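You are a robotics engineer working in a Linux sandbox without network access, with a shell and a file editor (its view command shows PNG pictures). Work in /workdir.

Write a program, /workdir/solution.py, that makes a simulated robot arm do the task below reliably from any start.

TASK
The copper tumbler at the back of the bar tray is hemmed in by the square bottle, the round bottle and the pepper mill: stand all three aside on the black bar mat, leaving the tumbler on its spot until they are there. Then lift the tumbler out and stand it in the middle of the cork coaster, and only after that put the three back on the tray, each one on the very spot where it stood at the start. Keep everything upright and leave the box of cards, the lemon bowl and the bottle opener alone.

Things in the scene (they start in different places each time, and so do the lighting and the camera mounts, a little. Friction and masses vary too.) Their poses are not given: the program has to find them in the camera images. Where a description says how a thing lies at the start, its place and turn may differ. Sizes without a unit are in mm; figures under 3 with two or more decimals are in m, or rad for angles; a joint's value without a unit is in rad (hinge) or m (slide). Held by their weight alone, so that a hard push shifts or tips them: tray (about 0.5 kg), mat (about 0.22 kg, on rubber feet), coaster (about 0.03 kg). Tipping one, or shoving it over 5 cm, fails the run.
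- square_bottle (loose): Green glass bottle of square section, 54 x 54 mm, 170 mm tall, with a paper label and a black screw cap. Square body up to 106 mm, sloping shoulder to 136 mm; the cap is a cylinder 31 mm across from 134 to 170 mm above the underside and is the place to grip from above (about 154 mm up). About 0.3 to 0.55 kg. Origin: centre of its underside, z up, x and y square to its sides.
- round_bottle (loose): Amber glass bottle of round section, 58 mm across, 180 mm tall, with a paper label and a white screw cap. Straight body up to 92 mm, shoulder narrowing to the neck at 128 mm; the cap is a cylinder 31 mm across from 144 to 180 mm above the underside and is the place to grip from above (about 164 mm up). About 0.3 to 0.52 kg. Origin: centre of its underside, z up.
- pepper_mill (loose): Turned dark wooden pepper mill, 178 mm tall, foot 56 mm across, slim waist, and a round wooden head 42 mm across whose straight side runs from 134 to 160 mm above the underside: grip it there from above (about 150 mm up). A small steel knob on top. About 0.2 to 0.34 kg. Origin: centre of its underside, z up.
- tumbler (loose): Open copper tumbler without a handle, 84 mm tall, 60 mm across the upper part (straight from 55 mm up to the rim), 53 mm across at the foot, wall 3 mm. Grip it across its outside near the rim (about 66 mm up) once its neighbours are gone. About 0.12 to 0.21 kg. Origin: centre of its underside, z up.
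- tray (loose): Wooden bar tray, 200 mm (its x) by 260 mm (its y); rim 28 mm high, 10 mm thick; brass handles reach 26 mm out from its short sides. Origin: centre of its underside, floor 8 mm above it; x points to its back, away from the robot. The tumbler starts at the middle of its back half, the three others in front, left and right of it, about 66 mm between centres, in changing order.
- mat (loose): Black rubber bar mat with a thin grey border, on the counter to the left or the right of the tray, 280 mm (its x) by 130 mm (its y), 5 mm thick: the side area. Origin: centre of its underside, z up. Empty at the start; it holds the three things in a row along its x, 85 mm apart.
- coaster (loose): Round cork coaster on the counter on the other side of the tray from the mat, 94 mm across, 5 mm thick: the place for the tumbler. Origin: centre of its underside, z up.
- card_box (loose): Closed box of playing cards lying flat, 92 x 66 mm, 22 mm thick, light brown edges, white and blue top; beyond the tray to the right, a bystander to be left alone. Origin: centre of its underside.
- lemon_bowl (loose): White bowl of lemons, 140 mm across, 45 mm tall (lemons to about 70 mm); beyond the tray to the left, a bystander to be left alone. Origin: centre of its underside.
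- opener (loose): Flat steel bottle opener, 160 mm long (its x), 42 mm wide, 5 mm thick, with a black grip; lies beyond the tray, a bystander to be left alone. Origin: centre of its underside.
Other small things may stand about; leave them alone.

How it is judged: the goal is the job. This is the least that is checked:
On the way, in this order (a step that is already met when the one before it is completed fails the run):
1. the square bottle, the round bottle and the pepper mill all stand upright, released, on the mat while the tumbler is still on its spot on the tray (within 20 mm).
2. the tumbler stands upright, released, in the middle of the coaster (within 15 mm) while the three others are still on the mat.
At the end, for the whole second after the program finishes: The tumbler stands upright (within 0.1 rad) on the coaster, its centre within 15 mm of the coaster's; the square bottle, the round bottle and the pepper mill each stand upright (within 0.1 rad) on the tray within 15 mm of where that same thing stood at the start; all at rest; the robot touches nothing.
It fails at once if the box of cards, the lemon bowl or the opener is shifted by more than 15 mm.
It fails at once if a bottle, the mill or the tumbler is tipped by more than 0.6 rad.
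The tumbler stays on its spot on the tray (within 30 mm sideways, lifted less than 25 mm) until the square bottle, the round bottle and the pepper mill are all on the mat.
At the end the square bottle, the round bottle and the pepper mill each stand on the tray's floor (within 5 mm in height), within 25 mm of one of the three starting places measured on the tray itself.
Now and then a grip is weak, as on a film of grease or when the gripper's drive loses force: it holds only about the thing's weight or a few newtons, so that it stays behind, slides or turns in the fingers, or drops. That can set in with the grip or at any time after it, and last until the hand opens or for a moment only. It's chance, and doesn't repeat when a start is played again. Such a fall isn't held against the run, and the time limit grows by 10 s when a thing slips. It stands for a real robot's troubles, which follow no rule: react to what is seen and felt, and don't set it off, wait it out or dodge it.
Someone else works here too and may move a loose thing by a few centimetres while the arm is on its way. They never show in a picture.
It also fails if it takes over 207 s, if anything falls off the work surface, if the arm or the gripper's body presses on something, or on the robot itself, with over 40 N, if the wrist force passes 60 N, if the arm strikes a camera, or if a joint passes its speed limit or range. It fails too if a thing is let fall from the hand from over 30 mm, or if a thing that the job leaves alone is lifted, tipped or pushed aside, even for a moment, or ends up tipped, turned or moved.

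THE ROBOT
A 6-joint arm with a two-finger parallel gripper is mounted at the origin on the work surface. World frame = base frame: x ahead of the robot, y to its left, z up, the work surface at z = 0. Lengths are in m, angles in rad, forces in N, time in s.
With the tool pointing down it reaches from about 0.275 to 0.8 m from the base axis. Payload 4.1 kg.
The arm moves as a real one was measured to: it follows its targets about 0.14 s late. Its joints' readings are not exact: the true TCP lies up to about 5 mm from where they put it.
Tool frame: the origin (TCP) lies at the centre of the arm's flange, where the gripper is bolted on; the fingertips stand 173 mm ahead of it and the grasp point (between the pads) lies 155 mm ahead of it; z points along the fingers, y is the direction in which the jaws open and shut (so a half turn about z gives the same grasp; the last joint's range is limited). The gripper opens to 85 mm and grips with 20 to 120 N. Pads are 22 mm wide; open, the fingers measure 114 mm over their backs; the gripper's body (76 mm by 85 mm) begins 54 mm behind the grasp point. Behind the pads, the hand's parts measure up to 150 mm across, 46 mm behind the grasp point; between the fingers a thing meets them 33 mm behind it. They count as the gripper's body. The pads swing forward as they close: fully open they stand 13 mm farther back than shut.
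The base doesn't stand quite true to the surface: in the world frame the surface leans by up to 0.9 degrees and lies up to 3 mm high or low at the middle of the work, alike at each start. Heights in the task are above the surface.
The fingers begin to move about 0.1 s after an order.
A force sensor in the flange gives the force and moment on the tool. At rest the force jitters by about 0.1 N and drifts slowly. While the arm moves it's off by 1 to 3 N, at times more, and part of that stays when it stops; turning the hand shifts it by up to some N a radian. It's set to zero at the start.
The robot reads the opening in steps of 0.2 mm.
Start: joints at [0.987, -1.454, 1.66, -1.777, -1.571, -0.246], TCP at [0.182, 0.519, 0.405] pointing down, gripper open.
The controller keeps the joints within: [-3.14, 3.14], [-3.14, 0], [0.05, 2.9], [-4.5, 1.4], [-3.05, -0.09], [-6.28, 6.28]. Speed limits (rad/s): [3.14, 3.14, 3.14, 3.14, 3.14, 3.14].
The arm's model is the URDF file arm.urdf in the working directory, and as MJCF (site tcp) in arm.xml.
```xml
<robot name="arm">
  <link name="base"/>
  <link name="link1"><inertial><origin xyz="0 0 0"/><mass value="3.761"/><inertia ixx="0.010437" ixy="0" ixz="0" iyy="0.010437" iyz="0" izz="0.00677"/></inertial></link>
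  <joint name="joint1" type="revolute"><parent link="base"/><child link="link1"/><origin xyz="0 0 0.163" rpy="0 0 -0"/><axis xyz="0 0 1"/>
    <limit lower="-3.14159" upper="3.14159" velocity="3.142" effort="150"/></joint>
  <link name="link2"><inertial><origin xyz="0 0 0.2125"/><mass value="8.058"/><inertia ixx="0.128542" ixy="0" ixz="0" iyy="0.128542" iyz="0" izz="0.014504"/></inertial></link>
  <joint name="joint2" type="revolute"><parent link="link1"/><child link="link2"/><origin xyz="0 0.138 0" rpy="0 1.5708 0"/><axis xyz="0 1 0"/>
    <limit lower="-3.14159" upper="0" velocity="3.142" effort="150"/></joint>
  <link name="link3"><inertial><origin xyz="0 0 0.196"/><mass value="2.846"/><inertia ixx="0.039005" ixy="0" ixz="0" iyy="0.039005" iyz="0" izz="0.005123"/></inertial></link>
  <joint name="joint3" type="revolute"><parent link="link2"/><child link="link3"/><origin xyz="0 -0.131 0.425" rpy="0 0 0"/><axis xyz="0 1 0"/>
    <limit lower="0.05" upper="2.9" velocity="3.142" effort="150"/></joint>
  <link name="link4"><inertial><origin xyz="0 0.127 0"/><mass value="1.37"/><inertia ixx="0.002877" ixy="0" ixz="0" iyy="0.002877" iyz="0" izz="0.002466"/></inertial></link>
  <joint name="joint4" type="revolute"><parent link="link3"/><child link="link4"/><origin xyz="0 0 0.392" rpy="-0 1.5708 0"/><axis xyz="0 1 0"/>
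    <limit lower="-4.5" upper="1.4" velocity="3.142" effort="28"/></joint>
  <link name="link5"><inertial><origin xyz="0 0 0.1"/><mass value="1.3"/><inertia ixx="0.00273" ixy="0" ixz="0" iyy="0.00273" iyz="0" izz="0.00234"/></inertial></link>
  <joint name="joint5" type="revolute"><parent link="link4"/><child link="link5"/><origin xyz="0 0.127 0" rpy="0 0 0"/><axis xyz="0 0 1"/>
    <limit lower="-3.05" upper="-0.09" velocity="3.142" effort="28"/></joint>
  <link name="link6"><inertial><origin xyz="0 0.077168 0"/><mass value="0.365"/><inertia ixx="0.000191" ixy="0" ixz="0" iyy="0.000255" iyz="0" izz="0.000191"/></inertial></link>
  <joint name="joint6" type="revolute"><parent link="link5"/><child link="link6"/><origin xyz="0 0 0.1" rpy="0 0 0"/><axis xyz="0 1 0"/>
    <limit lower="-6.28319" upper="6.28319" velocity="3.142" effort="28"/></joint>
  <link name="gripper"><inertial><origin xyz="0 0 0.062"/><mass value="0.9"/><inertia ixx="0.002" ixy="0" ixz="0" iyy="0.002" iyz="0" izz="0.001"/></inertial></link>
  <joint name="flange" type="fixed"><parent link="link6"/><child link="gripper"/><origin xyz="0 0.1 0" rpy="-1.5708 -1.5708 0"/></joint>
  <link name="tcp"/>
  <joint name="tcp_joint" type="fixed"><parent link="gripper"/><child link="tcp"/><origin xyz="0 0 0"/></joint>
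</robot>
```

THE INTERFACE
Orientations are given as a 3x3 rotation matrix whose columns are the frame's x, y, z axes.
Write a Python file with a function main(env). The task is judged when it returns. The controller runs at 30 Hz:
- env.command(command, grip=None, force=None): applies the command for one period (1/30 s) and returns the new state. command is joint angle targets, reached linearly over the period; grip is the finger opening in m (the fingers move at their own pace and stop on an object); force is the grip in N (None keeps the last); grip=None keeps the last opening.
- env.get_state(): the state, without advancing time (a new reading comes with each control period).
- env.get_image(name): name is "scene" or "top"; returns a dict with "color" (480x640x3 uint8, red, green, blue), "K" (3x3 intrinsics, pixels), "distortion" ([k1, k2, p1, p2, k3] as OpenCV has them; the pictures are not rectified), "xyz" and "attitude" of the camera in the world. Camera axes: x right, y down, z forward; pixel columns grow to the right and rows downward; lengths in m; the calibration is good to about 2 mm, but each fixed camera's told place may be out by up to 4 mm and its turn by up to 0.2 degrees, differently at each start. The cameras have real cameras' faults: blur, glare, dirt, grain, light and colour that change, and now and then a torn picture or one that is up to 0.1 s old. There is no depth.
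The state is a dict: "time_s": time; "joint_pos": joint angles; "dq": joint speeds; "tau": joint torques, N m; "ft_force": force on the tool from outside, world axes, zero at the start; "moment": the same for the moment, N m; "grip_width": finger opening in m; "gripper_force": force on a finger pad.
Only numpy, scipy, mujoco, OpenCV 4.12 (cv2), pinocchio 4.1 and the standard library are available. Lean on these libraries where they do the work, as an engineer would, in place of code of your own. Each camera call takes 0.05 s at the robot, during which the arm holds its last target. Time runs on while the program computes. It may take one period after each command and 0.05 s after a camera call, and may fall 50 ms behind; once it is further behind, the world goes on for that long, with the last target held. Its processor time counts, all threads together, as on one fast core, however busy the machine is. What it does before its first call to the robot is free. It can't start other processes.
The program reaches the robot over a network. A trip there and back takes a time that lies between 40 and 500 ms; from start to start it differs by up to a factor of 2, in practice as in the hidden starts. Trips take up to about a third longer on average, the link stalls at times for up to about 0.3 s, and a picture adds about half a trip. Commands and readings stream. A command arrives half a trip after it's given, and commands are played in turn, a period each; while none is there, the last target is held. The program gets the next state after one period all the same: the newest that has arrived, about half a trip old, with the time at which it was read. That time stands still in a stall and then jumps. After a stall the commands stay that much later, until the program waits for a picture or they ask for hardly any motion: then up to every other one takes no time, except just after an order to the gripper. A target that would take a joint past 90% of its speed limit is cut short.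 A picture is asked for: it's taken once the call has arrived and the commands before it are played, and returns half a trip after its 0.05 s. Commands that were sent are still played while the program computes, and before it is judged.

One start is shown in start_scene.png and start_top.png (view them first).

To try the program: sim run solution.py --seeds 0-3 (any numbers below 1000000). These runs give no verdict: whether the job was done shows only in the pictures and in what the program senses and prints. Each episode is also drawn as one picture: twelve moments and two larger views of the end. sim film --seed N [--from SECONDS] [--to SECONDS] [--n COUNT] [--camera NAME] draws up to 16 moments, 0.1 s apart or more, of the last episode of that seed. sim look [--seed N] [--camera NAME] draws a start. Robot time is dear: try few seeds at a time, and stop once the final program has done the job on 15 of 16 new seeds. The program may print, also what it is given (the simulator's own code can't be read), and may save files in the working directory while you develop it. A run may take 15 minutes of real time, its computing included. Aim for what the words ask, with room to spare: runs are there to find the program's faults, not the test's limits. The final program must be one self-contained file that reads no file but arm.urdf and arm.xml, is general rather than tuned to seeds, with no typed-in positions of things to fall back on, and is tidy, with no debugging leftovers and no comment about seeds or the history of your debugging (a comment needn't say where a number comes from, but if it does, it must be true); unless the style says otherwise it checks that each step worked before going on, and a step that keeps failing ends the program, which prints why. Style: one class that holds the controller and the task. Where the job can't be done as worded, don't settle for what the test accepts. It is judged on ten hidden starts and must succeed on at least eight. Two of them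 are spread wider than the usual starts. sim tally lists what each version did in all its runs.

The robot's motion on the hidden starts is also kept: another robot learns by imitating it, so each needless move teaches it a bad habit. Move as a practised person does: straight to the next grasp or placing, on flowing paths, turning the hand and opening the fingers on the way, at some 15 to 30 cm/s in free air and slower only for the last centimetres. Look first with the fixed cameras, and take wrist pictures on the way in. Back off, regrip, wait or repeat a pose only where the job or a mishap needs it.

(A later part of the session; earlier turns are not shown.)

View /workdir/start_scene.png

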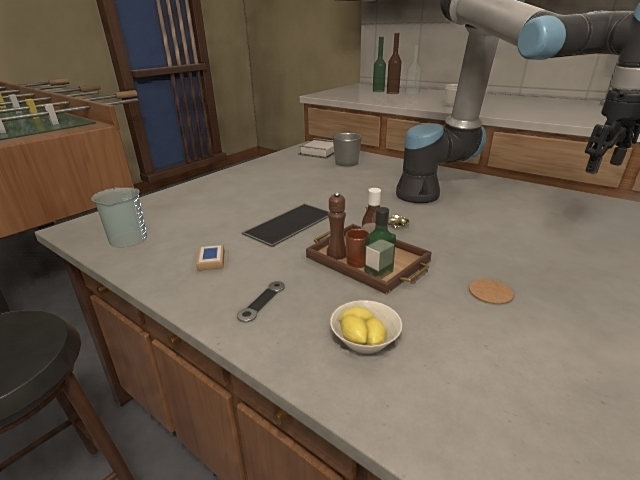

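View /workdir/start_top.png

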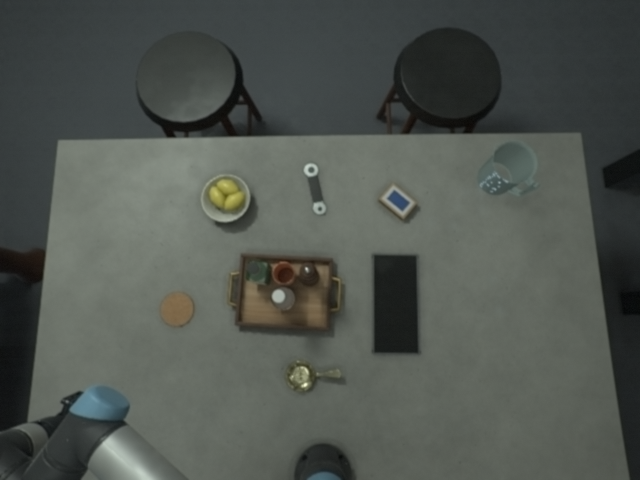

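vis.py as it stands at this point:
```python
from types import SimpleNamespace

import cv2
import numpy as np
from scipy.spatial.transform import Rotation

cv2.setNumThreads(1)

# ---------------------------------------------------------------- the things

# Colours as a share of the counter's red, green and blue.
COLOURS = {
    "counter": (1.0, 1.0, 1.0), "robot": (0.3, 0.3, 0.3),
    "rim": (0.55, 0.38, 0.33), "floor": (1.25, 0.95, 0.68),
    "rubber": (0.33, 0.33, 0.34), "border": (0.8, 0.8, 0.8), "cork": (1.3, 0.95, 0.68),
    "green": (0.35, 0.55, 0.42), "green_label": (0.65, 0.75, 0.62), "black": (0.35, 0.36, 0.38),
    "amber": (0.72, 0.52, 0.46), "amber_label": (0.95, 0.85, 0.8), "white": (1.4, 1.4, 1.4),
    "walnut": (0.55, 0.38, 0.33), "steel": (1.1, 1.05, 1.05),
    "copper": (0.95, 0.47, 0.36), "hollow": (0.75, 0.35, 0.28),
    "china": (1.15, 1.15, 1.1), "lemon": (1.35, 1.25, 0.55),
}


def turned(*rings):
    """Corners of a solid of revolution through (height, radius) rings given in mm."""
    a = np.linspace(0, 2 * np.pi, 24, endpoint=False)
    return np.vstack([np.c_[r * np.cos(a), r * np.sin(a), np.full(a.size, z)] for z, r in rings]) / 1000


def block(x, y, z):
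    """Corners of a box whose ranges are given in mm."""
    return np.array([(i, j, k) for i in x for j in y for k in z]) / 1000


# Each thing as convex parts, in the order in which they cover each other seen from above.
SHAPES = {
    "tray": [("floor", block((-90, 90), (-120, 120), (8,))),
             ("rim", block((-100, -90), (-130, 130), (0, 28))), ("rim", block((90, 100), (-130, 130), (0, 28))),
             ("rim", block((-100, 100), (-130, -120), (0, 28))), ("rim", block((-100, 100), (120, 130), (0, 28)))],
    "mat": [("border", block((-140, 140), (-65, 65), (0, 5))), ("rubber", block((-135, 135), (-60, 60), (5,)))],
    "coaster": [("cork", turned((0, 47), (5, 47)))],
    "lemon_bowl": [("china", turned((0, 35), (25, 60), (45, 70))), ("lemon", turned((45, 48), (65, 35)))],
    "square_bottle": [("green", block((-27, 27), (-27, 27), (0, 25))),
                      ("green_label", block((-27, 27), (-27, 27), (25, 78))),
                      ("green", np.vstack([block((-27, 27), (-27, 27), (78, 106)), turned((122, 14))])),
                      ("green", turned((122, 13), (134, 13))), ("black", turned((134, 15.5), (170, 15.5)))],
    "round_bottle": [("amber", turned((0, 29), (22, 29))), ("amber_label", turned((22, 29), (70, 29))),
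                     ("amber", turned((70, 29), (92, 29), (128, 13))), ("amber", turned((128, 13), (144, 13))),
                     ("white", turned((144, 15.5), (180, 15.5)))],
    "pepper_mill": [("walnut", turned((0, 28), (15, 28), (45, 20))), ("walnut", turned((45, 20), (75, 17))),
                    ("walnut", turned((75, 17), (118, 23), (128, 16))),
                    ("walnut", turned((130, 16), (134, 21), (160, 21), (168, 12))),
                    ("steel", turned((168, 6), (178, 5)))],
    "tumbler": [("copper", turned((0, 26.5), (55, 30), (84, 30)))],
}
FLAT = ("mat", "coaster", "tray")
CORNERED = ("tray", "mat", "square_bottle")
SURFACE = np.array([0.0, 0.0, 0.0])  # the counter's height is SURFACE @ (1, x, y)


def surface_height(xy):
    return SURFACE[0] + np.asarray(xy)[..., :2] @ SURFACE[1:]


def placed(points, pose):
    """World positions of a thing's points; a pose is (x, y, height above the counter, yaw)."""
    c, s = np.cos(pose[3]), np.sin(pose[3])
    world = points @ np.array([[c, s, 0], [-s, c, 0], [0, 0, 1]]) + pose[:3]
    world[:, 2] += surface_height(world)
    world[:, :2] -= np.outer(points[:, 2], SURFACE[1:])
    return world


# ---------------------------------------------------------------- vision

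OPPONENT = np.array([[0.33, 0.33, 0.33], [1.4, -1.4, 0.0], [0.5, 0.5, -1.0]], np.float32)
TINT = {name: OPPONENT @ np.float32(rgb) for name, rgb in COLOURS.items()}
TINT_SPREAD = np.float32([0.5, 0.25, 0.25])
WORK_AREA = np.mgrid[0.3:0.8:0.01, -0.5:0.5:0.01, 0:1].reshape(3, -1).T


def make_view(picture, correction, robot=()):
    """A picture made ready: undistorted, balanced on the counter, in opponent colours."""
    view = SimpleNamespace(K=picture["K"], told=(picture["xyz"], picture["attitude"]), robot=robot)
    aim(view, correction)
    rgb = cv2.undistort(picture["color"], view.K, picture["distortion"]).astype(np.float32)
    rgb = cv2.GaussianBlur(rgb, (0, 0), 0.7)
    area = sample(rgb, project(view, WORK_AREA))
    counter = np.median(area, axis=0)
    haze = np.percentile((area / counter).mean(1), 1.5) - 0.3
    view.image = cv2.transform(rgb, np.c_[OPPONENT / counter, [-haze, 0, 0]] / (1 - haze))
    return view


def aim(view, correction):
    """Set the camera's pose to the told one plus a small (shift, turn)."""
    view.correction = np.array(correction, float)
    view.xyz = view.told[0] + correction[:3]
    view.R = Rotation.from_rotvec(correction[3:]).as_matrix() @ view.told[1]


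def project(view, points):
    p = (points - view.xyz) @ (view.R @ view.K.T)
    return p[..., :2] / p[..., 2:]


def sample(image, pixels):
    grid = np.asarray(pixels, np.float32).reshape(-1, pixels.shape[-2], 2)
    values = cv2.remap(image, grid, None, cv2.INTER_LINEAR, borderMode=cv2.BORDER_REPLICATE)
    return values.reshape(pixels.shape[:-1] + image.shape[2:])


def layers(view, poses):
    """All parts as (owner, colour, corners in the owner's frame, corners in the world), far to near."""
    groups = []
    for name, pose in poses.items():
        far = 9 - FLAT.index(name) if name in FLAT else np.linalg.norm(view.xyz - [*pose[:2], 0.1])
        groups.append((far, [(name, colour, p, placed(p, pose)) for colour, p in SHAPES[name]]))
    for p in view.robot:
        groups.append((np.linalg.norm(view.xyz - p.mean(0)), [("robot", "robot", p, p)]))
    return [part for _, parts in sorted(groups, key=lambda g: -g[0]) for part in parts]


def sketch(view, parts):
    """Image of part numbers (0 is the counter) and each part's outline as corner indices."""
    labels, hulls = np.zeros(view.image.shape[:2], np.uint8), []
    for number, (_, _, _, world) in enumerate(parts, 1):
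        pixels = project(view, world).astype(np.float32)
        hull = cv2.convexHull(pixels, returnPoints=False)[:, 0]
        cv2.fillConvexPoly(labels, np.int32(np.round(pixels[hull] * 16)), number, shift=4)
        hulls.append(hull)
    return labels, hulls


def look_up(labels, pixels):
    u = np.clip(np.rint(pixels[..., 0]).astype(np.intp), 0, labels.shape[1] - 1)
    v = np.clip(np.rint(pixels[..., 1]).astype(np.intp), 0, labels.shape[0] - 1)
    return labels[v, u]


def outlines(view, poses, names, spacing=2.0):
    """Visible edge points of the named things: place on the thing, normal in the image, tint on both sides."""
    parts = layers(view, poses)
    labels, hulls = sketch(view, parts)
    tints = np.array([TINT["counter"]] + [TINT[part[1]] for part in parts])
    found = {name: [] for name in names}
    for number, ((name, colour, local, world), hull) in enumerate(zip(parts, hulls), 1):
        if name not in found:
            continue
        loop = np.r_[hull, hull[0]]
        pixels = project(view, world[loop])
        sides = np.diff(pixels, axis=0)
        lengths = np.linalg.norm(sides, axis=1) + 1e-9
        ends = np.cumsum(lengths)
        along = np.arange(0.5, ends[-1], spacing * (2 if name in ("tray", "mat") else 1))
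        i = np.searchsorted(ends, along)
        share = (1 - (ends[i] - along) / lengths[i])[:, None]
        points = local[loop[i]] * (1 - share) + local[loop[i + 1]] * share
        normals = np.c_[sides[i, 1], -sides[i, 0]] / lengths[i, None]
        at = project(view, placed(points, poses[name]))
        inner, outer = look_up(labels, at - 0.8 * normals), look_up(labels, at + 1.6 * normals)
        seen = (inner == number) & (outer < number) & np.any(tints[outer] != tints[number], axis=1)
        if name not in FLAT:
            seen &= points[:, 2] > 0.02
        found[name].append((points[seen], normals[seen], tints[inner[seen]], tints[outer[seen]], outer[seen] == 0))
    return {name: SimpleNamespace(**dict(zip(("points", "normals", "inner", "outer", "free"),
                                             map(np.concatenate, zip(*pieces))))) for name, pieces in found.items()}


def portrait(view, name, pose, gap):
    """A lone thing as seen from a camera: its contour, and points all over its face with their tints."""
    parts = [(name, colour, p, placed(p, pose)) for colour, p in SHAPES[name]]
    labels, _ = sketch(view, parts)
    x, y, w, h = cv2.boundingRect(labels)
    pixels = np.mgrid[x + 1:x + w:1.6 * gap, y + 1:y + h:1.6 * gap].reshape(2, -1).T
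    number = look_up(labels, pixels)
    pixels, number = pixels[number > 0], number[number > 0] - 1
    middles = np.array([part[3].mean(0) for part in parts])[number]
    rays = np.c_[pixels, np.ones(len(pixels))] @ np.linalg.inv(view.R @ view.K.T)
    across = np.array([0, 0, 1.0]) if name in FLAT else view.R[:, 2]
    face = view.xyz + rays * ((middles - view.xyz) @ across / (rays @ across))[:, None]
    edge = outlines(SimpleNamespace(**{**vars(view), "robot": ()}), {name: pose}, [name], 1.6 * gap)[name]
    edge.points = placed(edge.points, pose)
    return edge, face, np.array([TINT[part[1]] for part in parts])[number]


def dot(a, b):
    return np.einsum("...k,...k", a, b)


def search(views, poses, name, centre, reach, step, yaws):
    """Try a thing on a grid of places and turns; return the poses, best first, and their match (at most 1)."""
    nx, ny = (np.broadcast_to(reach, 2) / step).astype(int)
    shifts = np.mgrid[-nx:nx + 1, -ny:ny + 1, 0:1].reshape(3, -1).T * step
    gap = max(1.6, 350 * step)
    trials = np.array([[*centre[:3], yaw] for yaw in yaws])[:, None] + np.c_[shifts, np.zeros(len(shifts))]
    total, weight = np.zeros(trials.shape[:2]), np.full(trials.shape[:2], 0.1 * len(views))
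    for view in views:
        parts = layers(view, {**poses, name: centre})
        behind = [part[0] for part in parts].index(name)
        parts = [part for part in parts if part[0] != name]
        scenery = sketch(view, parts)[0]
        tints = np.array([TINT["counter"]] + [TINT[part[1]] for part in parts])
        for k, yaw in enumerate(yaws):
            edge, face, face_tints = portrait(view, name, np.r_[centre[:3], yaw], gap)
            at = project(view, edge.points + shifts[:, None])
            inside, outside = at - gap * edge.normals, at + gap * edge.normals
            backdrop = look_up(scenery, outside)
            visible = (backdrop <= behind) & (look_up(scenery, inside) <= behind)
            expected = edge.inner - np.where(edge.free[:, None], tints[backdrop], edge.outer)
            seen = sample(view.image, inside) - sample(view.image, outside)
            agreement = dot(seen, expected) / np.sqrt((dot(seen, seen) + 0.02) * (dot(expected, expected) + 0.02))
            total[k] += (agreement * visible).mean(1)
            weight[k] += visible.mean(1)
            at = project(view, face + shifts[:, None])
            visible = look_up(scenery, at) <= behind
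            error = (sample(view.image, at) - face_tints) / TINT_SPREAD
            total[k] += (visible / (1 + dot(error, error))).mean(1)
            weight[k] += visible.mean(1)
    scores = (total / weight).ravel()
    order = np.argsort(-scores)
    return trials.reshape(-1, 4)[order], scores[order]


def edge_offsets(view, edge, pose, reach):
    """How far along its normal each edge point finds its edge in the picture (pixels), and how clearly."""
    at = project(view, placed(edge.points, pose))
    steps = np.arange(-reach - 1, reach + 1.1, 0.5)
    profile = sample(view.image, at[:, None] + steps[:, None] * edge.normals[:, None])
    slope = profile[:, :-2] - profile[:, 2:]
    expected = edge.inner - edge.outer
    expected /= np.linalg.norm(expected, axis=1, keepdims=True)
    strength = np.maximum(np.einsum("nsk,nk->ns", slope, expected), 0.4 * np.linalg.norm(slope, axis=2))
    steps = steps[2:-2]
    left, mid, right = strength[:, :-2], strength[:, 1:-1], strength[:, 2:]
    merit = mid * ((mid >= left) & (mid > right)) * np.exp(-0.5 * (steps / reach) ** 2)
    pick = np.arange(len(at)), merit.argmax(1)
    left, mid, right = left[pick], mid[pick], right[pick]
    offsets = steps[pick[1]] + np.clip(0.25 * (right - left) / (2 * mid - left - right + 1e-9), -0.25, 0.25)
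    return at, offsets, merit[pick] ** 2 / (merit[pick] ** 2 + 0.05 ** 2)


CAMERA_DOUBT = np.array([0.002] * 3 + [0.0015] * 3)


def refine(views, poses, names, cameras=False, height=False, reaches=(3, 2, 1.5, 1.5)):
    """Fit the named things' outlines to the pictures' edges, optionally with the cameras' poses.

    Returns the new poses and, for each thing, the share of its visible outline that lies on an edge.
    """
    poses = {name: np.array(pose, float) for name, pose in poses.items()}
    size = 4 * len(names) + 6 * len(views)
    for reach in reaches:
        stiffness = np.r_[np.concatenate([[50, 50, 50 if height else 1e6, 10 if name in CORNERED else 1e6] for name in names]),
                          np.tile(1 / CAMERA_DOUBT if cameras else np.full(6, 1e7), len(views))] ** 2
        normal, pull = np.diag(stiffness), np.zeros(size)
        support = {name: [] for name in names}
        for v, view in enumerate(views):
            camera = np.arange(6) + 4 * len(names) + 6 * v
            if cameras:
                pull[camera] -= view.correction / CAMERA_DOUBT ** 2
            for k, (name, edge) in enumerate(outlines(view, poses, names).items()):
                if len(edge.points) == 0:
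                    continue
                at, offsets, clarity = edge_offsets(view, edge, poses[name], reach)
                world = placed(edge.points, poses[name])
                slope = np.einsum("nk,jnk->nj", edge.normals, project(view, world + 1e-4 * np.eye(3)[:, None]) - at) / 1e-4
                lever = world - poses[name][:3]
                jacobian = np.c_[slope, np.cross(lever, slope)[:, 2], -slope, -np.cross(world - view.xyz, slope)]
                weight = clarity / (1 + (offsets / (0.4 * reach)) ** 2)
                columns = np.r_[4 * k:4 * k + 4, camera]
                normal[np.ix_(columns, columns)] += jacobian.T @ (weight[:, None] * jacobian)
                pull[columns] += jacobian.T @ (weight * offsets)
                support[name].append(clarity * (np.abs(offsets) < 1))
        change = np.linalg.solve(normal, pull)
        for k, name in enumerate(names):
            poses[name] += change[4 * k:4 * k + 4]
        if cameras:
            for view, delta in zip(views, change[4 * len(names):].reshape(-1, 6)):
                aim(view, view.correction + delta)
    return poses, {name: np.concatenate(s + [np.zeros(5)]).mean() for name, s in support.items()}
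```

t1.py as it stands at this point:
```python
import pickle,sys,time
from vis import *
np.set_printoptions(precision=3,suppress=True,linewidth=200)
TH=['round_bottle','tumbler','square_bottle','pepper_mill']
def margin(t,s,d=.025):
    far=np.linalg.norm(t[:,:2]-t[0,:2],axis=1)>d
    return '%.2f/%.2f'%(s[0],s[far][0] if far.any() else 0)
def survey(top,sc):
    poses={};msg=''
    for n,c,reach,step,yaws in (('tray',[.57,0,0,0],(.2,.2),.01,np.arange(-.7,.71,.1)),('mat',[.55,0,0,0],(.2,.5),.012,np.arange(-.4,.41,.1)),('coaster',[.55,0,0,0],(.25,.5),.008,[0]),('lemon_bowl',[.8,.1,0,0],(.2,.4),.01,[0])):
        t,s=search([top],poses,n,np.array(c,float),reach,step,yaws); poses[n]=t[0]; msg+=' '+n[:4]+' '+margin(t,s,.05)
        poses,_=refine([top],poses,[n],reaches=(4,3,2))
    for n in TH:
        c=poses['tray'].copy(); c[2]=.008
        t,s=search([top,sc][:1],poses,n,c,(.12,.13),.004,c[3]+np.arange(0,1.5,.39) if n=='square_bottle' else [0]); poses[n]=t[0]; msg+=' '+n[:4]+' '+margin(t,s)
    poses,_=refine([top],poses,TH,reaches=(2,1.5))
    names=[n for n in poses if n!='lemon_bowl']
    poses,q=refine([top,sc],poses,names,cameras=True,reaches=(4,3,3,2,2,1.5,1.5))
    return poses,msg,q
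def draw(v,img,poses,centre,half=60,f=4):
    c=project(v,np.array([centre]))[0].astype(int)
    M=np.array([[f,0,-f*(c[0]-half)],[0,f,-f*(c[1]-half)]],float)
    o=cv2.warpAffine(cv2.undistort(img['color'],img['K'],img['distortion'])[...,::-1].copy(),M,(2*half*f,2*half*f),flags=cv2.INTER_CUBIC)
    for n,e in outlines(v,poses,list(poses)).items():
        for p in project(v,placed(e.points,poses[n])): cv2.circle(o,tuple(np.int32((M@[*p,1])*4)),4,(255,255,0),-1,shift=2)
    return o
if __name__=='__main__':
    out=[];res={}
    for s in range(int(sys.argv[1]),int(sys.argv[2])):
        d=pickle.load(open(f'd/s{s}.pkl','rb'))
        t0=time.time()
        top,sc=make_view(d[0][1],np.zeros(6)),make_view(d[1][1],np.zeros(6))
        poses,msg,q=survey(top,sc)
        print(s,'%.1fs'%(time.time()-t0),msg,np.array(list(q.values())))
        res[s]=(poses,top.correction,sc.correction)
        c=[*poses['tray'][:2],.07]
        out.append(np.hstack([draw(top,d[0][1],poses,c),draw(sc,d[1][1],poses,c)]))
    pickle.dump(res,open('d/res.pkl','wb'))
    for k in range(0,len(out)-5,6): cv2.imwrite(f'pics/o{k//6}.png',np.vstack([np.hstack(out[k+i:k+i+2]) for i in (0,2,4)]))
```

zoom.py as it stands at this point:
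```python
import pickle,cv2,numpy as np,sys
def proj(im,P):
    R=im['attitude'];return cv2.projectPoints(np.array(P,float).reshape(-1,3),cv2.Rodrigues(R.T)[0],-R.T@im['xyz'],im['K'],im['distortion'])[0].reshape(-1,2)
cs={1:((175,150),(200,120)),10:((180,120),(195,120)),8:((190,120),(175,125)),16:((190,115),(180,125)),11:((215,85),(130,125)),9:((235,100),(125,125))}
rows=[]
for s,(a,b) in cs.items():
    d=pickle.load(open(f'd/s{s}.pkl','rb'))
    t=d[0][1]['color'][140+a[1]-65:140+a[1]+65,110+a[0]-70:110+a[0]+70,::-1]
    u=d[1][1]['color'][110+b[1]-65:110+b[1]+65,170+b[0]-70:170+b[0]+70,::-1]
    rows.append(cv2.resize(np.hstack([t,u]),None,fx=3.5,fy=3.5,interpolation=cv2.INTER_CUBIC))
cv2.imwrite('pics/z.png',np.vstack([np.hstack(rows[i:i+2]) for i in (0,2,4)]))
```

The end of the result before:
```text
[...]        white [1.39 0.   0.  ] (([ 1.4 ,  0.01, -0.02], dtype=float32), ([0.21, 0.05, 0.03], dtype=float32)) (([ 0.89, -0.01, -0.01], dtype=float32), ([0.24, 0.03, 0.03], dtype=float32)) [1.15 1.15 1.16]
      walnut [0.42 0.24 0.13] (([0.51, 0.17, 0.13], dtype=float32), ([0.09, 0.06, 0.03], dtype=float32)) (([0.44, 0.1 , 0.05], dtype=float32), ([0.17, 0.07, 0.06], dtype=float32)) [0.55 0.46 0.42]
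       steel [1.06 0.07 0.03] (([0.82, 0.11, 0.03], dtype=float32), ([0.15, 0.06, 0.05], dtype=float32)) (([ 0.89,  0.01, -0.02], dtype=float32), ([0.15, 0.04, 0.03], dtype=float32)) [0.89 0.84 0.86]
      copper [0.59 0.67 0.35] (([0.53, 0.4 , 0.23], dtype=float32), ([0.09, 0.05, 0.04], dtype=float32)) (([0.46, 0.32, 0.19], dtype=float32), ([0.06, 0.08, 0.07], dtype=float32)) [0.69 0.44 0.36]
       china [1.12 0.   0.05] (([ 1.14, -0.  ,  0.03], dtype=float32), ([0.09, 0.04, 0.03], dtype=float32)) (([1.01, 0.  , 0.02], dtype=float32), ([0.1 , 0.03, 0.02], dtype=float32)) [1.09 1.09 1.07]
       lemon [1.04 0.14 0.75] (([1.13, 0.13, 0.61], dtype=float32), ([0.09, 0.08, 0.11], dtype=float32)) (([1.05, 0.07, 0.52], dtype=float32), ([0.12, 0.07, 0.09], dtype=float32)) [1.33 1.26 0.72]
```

```bash
cd /workdir; python - <<'E'
import re
s=open('vis.py').read()
a=s.index('COLOURS = {');b=s.index('def turned')
s=s[:a]+'''COLOURS = {
    "counter": (1.0, 1.0, 1.0), "robot": (0.4, 0.4, 0.4),
    "rim": (0.56, 0.48, 0.43), "floor": (1.15, 0.99, 0.82),
    "rubber": (0.36, 0.37, 0.39), "border": (0.8, 0.8, 0.8), "cork": (1.21, 1.01, 0.83),
    "green": (0.5, 0.61, 0.53), "green_label": (0.76, 0.79, 0.72), "black": (0.44, 0.46, 0.46),
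    "amber": (0.78, 0.67, 0.63), "amber_label": (0.88, 0.82, 0.77), "white": (1.3, 1.3, 1.3),
    "walnut": (0.54, 0.45, 0.41), "steel": (1.0, 0.98, 0.98), "copper": (0.73, 0.45, 0.37),
    "china": (1.09, 1.09, 1.07), "lemon": (1.33, 1.26, 0.72),
}


'''+s[b:]
s=s.replace("[0.5, 0.25, 0.25]","[0.4, 0.12, 0.12]")
a=s.index('def layers(');b=s.index('def sketch')
s=s[:a]+'''def remoteness(view, name, xy):
    """Rank by which a thing covers others or is covered: flat things lie under everything."""
    if name in FLAT:
        return np.full(xy.shape[:-1], 9.0 - FLAT.index(name))
    return np.hypot(np.linalg.norm(xy - view.xyz[:2], axis=-1), view.xyz[2] - 0.1)


def layers(view, poses, robot=True):
    """All parts of the things and of the robot, far to near."""
    parts = [SimpleNamespace(owner=name, tint=TINT[colour], local=p, world=placed(p, pose),
                             far=remoteness(view, name, pose[:2]))
             for name, pose in poses.items() for colour, p in SHAPES[name]]
    parts += [SimpleNamespace(owner="robot", tint=TINT["robot"], world=p, far=np.linalg.norm(view.xyz - p.mean(0)))
              for p in view.robot if robot]
    return sorted(parts, key=lambda part: -part.far)


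def palette(parts):
    return np.array([TINT["counter"]] + [part.tint for part in parts])


'''+s[b:]
s=s.replace('''    for number, (_, _, _, world) in enumerate(parts, 1):
        pixels = project(view, world)''','''    for number, part in enumerate(parts, 1):
        pixels = project(view, part.world)''')
a=s.index('def look_up');b=s.index('def edge_offsets')
s=s[:a]+'''def look_up(labels, pixels):
    return sample(labels, pixels, cv2.INTER_NEAREST)


def outlines(view, poses, names, spacing=2.0, robot=True):
    """Visible edge points of the named things: place on the thing, normal in the image, tint on both sides."""
    parts = layers(view, poses, robot)
    labels, hulls = sketch(view, parts)
    tints = palette(parts)
    found = {name: [] for name in names}
    for number, (part, hull) in enumerate(zip(parts, hulls), 1):
        if part.owner not in found:
            continue
        loop = np.r_[hull, hull[0]]
        pixels = project(view, part.world[loop])
        sides = np.diff(pixels, axis=0)
        lengths = np.linalg.norm(sides, axis=1) + 1e-9
        ends = np.cumsum(lengths)
        along = np.arange(0.5, ends[-1], spacing * (2 if part.owner in ("tray", "mat") else 1))
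        i = np.searchsorted(ends, along)
        share = (1 - (ends[i] - along) / lengths[i])[:, None]
        points = part.local[loop[i]] * (1 - share) + part.local[loop[i + 1]] * share
        normals = np.c_[sides[i, 1], -sides[i, 0]] / lengths[i, None]
        at = pixels[i] + share * sides[i]
        inner, outer = look_up(labels, at - 0.8 * normals), look_up(labels, at + 1.6 * normals)
        seen = (inner == number) & (outer < number) & np.any(tints[outer] != part.tint, axis=1)
        if part.owner not in FLAT:
            seen &= points[:, 2] > 0.02
        found[part.owner].append([a[seen] for a in (points, normals, tints[inner], tints[outer], outer == 0)])
    fields = ("points", "normals", "inner", "outer", "free")
    return {name: SimpleNamespace(**dict(zip(fields, map(np.concatenate, zip(*pieces)))))
            for name, pieces in found.items()}


def face_points(view, name, pose, spacing):
    """World points spread over the side of a lone thing that a camera sees, and their tints."""
    parts = layers(view, {name: pose}, robot=False)
    labels, _ = sketch(view, parts)
    x, y, w, h = cv2.boundingRect(labels)
    pixels = np.mgrid[x + 1:x + w:spacing, y + 1:y + h:spacing].reshape(2, -1).T
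    number = look_up(labels, pixels)
    pixels, number = pixels[number > 0], number[number > 0]
    middles = np.array([part.world.mean(0) for part in parts])[number - 1]
    rays = np.c_[pixels, np.ones(len(pixels))] @ np.linalg.inv(view.R @ view.K.T)
    across = np.array([0, 0, 1.0]) if name in FLAT else view.R[:, 2]
    return view.xyz + rays * ((middles - view.xyz) @ across / (rays @ across))[:, None], palette(parts)[number]


def dot(a, b):
    return (a * b) @ np.ones(3, np.float32)


def match(view, poses, name, pose, shifts, gap):
    """Evidence in one picture for a thing at each shift from a pose, and how much of it would show there."""
    parts = layers(view, {other: p for other, p in poses.items() if other != name})
    scenery, tints = sketch(view, parts)[0], palette(parts)
    fars = np.array([np.inf] + [part.far for part in parts])
    far = remoteness(view, name, pose[:2] + shifts[:, :2])[:, None]
    lens = np.float32(view.R @ view.K.T)

    def swept(points):
        p = np.float32(points - view.xyz) @ lens + (np.float32(shifts) @ lens)[:, None]
        return p[..., :2] / p[..., 2:]

    edge = outlines(view, {name: pose}, [name], 1.6 * gap, robot=False)[name]
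    at, side = swept(placed(edge.points, pose)), np.float32(gap * edge.normals)
    backdrop = look_up(scenery, at + side)
    edge_shows = (fars[backdrop] > far) & (fars[look_up(scenery, at - side)] > far)
    expected = edge.inner - np.where(edge.free[:, None], tints[backdrop], edge.outer)
    seen = sample(view.image, at - side) - sample(view.image, at + side)
    contrast = dot(seen, expected) / np.sqrt((dot(seen, seen) + 0.01) * (dot(expected, expected) + 0.01))

    face, face_tints = face_points(view, name, pose, 2 * gap)
    at = swept(face)
    face_shows = fars[look_up(scenery, at)] > far
    error = (sample(view.image, at) - face_tints) / TINT_SPREAD
    likeness = 1 / (1 + dot(error, error))
    return ((contrast * edge_shows).mean(1) + (likeness * face_shows).mean(1),
            edge_shows.mean(1) + face_shows.mean(1))


def search(views, poses, name, centre, reach, step, turns=(0,)):
    """Try a thing on a grid of places and turns around a pose; return poses, best first, and their scores."""
    nx, ny = np.round(np.broadcast_to(reach, 2) / step).astype(int)
    grid = np.mgrid[-nx:nx + 1, -ny:ny + 1, 0:1].reshape(3, -1).T * step
    for other, pose in poses.items():
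        if other != name and other not in FLAT and name not in FLAT:
            grid = grid[np.linalg.norm(centre[:2] + grid[:, :2] - pose[:2], axis=1) > 0.045]
    trials, scores = [], []
    for turn in turns:
        pose, shifts = centre + [0, 0, 0, turn], grid
        sums = np.zeros((2, len(grid))) + [[0], [0.3]]
        for view in views:
            sums += match(view, poses, name, pose, shifts, max(1.6, 300 * step))
            keep = np.argsort(-sums[0] / sums[1])[:500]
            sums, shifts = sums[:, keep], shifts[keep]
        trials.append(pose + np.c_[shifts, np.zeros(len(shifts))])
        scores.append(sums[0] / sums[1])
    order = np.argsort(-np.concatenate(scores))
    return np.vstack(trials)[order], np.concatenate(scores)[order]


'''+s[b:]
s=s.replace("def sample(image, pixels):","def sample(image, pixels, mode=cv2.INTER_LINEAR):").replace("grid, None, cv2.INTER_LINEAR,","grid, None, mode,")
open('vis.py','w').write(s)
t=open('t1.py').read()
a=t.index('def survey');b=t.index('def draw')
t=t[:a]+'''def survey(top,sc):
    poses={};msg=''
    for n,c,reach,step,yaws in (('tray',[.57,0,0,0],(.18,.18),.014,np.arange(-.75,.76,.15)),('mat',[.55,0,0,0],(.2,.5),.016,np.arange(-.45,.46,.15)),('lemon_bowl',[.8,.1,0,0],(.2,.4),.012,[0]),('coaster',[.55,0,0,0],(.25,.5),.01,[0])):
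        t,s=search([top,sc][:2 if n=='coaster' else 1],poses,n,np.array(c,float),reach,step,yaws); msg+=' '+n[:4]+' '+margin(t,s,.05)
        t,s=search([top],poses,n,t[0],.012,.003,np.arange(-.09,.1,.03) if n in CORNERED else [0]); poses[n]=t[0]
        poses,_=refine([top],poses,[n],reaches=(2,2))
    for rnd in range(2):
      msg+='\\n    '
      for n in TH:
        c=poses['tray'].copy(); c[2]=.008
        t,s=search([top,sc],poses,n,c,(.1,.12),.005); poses[n]=t[0]; msg+=' '+n[:4]+' '+margin(t,s)
    n='square_bottle'
    poses[n]=search([top,sc],poses,n,poses[n],.006,.003,np.arange(-4,4)*np.pi/16)[0][0]
    poses,_=refine([top],poses,TH,reaches=(2,1.5))
    names=[n for n in poses if n!='lemon_bowl']
    poses,q=refine([top,sc],poses,names,cameras=True,reaches=(4,3,3,2,2,1.5,1.5))
    return poses,msg,q
'''+t[b:]
t=t.replace("TH=['round_bottle','tumbler','square_bottle','pepper_mill']","TH=['square_bottle','tumbler','round_bottle','pepper_mill']")
open('t1.py','w').write(t)
E
OMP_NUM_THREADS=1 python t1.py 0 20
```

View /workdir/pics/o2.png

```text
0 0.7s  tray 0.57/0.33 mat 0.79/0.62 lemo 0.50/0.26 coas 0.66/0.28
     squa 0.44/0.29 tumb 0.45/0.42 roun 0.40/0.36 pepp 0.53/0.50
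     squa 0.52/0.33 tumb 0.58/0.48 roun 0.40/0.36 pepp 0.53/0.50 [0.519 0.542 0.532 0.516 0.171 0.464 0.502]
1 0.8s  tray 0.45/0.31 mat 0.80/0.60 lemo 0.43/0.28 coas 0.59/0.25
     squa 0.46/0.25 tumb 0.52/0.48 roun 0.45/0.35 pepp 0.49/0.42
     squa 0.55/0.28 tumb 0.54/0.42 roun 0.45/0.34 pepp 0.49/0.42 [0.55  0.576 0.734 0.602 0.533 0.492 0.389]
2 0.7s  tray 0.44/0.30 mat 0.80/0.62 lemo 0.43/0.30 coas 0.68/0.31
     squa 0.39/0.31 tumb 0.51/0.43 roun 0.46/0.37 pepp 0.59/0.44
     squa 0.41/0.33 tumb 0.57/0.47 roun 0.46/0.37 pepp 0.58/0.46 [0.594 0.565 0.65  0.394 0.438 0.523 0.701]
3 0.6s  tray 0.46/0.31 mat 0.79/0.59 lemo 0.36/0.30 coas 0.66/0.27
     squa 0.44/0.32 tumb 0.63/0.50 roun 0.44/0.37 pepp 0.49/0.43
     squa 0.47/0.31 tumb 0.65/0.52 roun 0.51/0.33 pepp 0.50/0.43 [0.521 0.583 0.664 0.431 0.515 0.489 0.499]
4 0.6s  tray 0.49/0.30 mat 0.72/0.55 lemo 0.44/0.24 coas 0.54/0.25
     squa 0.41/0.35 tumb 0.43/0.36 roun 0.38/0.35 pepp 0.60/0.39
     squa 0.43/0.36 tumb 0.43/0.40 roun 0.37/0.35 pepp 0.60/0.39 [0.342 0.572 0.504 0.434 0.341 0.659 0.691]
5 0.9s  tray 0.44/0.29 mat 0.71/0.51 lemo 0.45/0.29 coas 0.59/0.31
     squa 0.40/0.25 tumb 0.53/0.41 roun 0.44/0.36 pepp 0.61/0.46
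     squa 0.49/0.25 tumb 0.56/0.44 roun 0.44/0.36 pepp 0.61/0.46 [0.651 0.551 0.634 0.462 0.406 0.511 0.501]
6 0.7s  tray 0.50/0.31 mat 0.77/0.59 lemo 0.53/0.26 coas 0.62/0.29
     squa 0.47/0.33 tumb 0.58/0.45 roun 0.51/0.37 pepp 0.64/0.40
     squa 0.50/0.33 tumb 0.61/0.47 roun 0.51/0.33 pepp 0.64/0.40 [0.623 0.538 0.503 0.351 0.462 0.649 0.626]
7 0.7s  tray 0.46/0.32 mat 0.79/0.59 lemo 0.47/0.29 coas 0.68/0.26
     squa 0.36/0.24 tumb 0.39/0.31 roun 0.48/0.34 pepp 0.46/0.45
     squa 0.43/0.27 tumb 0.44/0.37 roun 0.48/0.34 pepp 0.46/0.45 [0.54  0.58  0.576 0.435 0.427 0.487 0.382]
8 0.8s  tray 0.48/0.31 mat 0.79/0.59 lemo 0.51/0.27 coas 0.56/0.25
     squa 0.42/0.32 tumb 0.56/0.46 roun 0.48/0.40 pepp 0.60/0.59
     squa 0.54/0.39 tumb 0.60/0.56 roun 0.49/0.41 pepp 0.60/0.59 [0.518 0.502 0.482 0.598 0.495 0.493 0.705]
9 0.9s  tray 0.52/0.32 mat 0.76/0.56 lemo 0.46/0.28 coas 0.54/0.31
     squa 0.37/0.24 tumb 0.56/0.40 roun 0.42/0.31 pepp 0.50/0.47
     squa 0.47/0.26 tumb 0.57/0.48 roun 0.43/0.31 pepp 0.50/0.47 [0.62  0.485 0.501 0.502 0.57  0.532 0.6  ]
10 0.9s  tray 0.47/0.37 mat 0.79/0.61 lemo 0.42/0.27 coas 0.70/0.30
     squa 0.43/0.37 tumb 0.49/0.35 roun 0.56/0.35 pepp 0.60/0.49
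     squa 0.44/0.38 tumb 0.49/0.35 roun 0.56/0.35 pepp 0.60/0.49 [0.594 0.467 0.623 0.378 0.551 0.684 0.689]
11 0.9s  tray 0.51/0.33 mat 0.66/0.54 lemo 0.46/0.28 coas 0.69/0.26
     squa 0.44/0.31 tumb 0.51/0.39 roun 0.45/0.37 pepp 0.61/0.40
     squa 0.52/0.33 tumb 0.57/0.43 roun 0.47/0.38 pepp 0.61/0.40 [0.38  0.581 0.539 0.559 0.434 0.428 0.625]
12 0.9s  tray 0.46/0.31 mat 0.80/0.61 lemo 0.46/0.28 coas 0.66/0.23
     squa 0.43/0.34 tumb 0.51/0.45 roun 0.50/0.38 pepp 0.53/0.49
     squa 0.48/0.35 tumb 0.54/0.46 roun 0.50/0.38 pepp 0.53/0.49 [0.419 0.614 0.678 0.31  0.395 0.529 0.609]
13 0.9s  tray 0.49/0.28 mat 0.73/0.54 lemo 0.52/0.27 coas 0.71/0.30
     squa 0.42/0.27 tumb 0.59/0.47 roun 0.47/0.35 pepp 0.59/0.53
     squa 0.53/0.27 tumb 0.61/0.58 roun 0.45/0.35 pepp 0.58/0.54 [0.449 0.547 0.6   0.44  0.396 0.511 0.369]
14 0.9s  tray 0.41/0.30 mat 0.77/0.56 lemo 0.38/0.30 coas 0.66/0.25
     squa 0.50/0.38 tumb 0.44/0.37 roun 0.49/0.35 pepp 0.59/0.52
     squa 0.50/0.37 tumb 0.46/0.37 roun 0.51/0.33 pepp 0.59/0.52 [0.458 0.553 0.479 0.377 0.373 0.643 0.568]
15 1.0s  tray 0.47/0.34 mat 0.80/0.58 lemo 0.46/0.29 coas 0.69/0.30
     squa 0.41/0.32 tumb 0.52/0.43 roun 0.45/0.37 pepp 0.58/0.49
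     squa 0.46/0.28 tumb 0.62/0.55 roun 0.46/0.40 pepp 0.61/0.48 [0.637 0.516 0.628 0.537 0.459 0.423 0.603]
16 0.9s  tray 0.48/0.31 mat 0.77/0.56 lemo 0.45/0.31 coas 0.56/0.31
     squa 0.46/0.35 tumb 0.42/0.36 roun 0.51/0.34 pepp 0.64/0.41
     squa 0.47/0.35 tumb 0.51/0.43 roun 0.51/0.34 pepp 0.64/0.41 [0.667 0.554 0.464 0.337 0.502 0.474 0.654]
17 0.8s  tray 0.45/0.31 mat 0.77/0.57 lemo 0.47/0.30 coas 0.59/0.30
     squa 0.50/0.33 tumb 0.54/0.44 roun 0.39/0.33 pepp 0.54/0.38
     squa 0.55/0.36 tumb 0.56/0.46 roun 0.38/0.33 pepp 0.52/0.39 [0.575 0.562 0.523 0.497 0.42  0.437 0.594]
18 0.8s  tray 0.51/0.35 mat 0.79/0.62 lemo 0.55/0.25 coas 0.69/0.27
     squa 0.46/0.32 tumb 0.46/0.39 roun 0.43/0.36 pepp 0.67/0.54
     squa 0.52/0.33 tumb 0.55/0.50 roun 0.46/0.35 pepp 0.67/0.54 [0.546 0.516 0.491 0.534 0.332 0.451 0.669]
19 0.8s  tray 0.43/0.34 mat 0.80/0.62 lemo 0.44/0.27 coas 0.63/0.32
     squa 0.39/0.26 tumb 0.46/0.44 roun 0.35/0.33 pepp 0.64/0.45
     squa 0.46/0.29 tumb 0.58/0.51 roun 0.36/0.35 pepp 0.65/0.46 [0.464 0.518 0.6   0.546 0.504 0.496 0.657]
```

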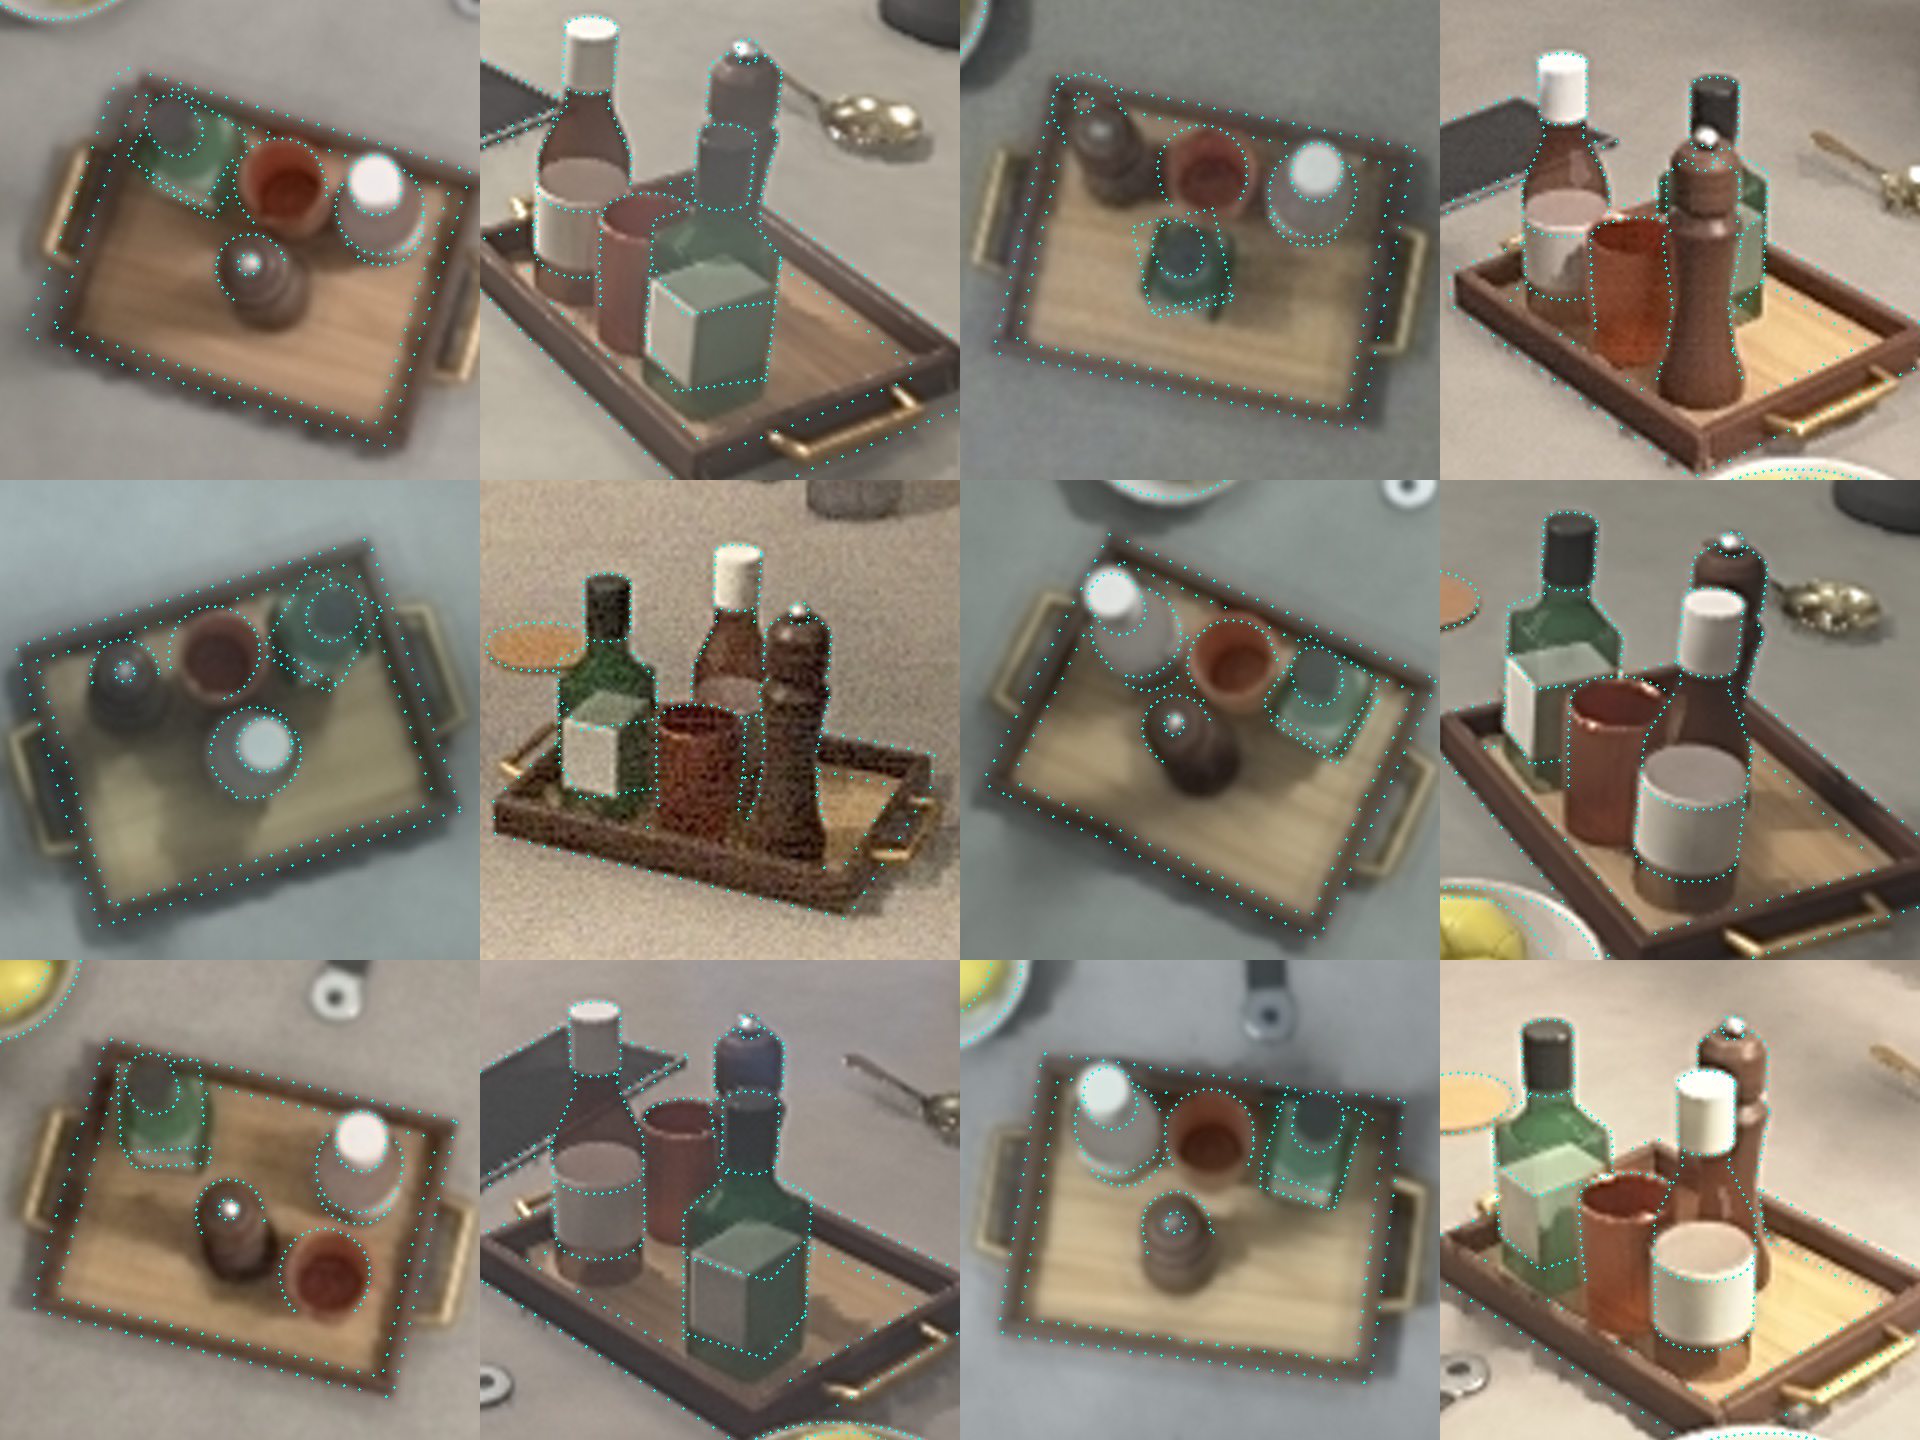

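```bash
cd /workdir; cat > t3.py <<'E'
import pickle
from vis import *
res=pickle.load(open('d/res.pkl','rb'))
out=[]
for n in ['square_bottle','round_bottle','pepper_mill','tumbler']:
    acc=[];at=[]
    for s,(poses,*cs) in res.items():
        d=pickle.load(open(f'd/s{s}.pkl','rb'))
        v=make_view(d[1][1],cs[1]);p=poses[n]
        u=p[:2]-v.xyz[:2];u/=np.linalg.norm(u);t=np.array([u[1],-u[0],0])
        Z,T=np.mgrid[.2:-.02:-.00025,-.05:.05:.00025]
        P=p[:3]+T[...,None]*t+Z[...,None]*[0,0,1]
        rgb=cv2.undistort(d[1][1]['color'],v.K,d[1][1]['distortion'])
        parts=layers(v,poses);lab,_=sketch(v,parts)
        front=np.array([0]+[q.far<remoteness(v,n,p[:2])-1e-6 for q in parts])[look_up(lab,project(v,P))]
        im=sample(rgb,project(v,P),cv2.INTER_CUBIC).astype(float); im[front>0]=np.nan
        acc.append(im)
    m=np.nan_to_num(np.nanmean(acc,0)); m=np.clip(m*1.4,0,255).astype(np.uint8)[...,::-1].copy()
    for z in range(0,200,10): cv2.line(m,(0,800-4*z),(20,800-4*z),(255,0,0)); cv2.putText(m,str(z),(22,804-4*z),0,.4,(255,0,0))
    for x in range(-40,41,10): cv2.line(m,(200+4*x,0),(200+4*x,20),(255,0,0))
    for c,pts in SHAPES[n]:
        for q in pts:
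            if n!='square_bottle' or abs(q[0])<.02:
                r=np.hypot(*q[:2])
                for sg in(-1,1): cv2.circle(m,(int(200+sg*r*4000),int(800-q[2]*4000)),2,(0,255,255),-1)
    out.append(m)
cv2.imwrite('pics/avg.png',np.hstack(out))
E
python t3.py 2>/dev/null
```

View /workdir/pics/avg.png

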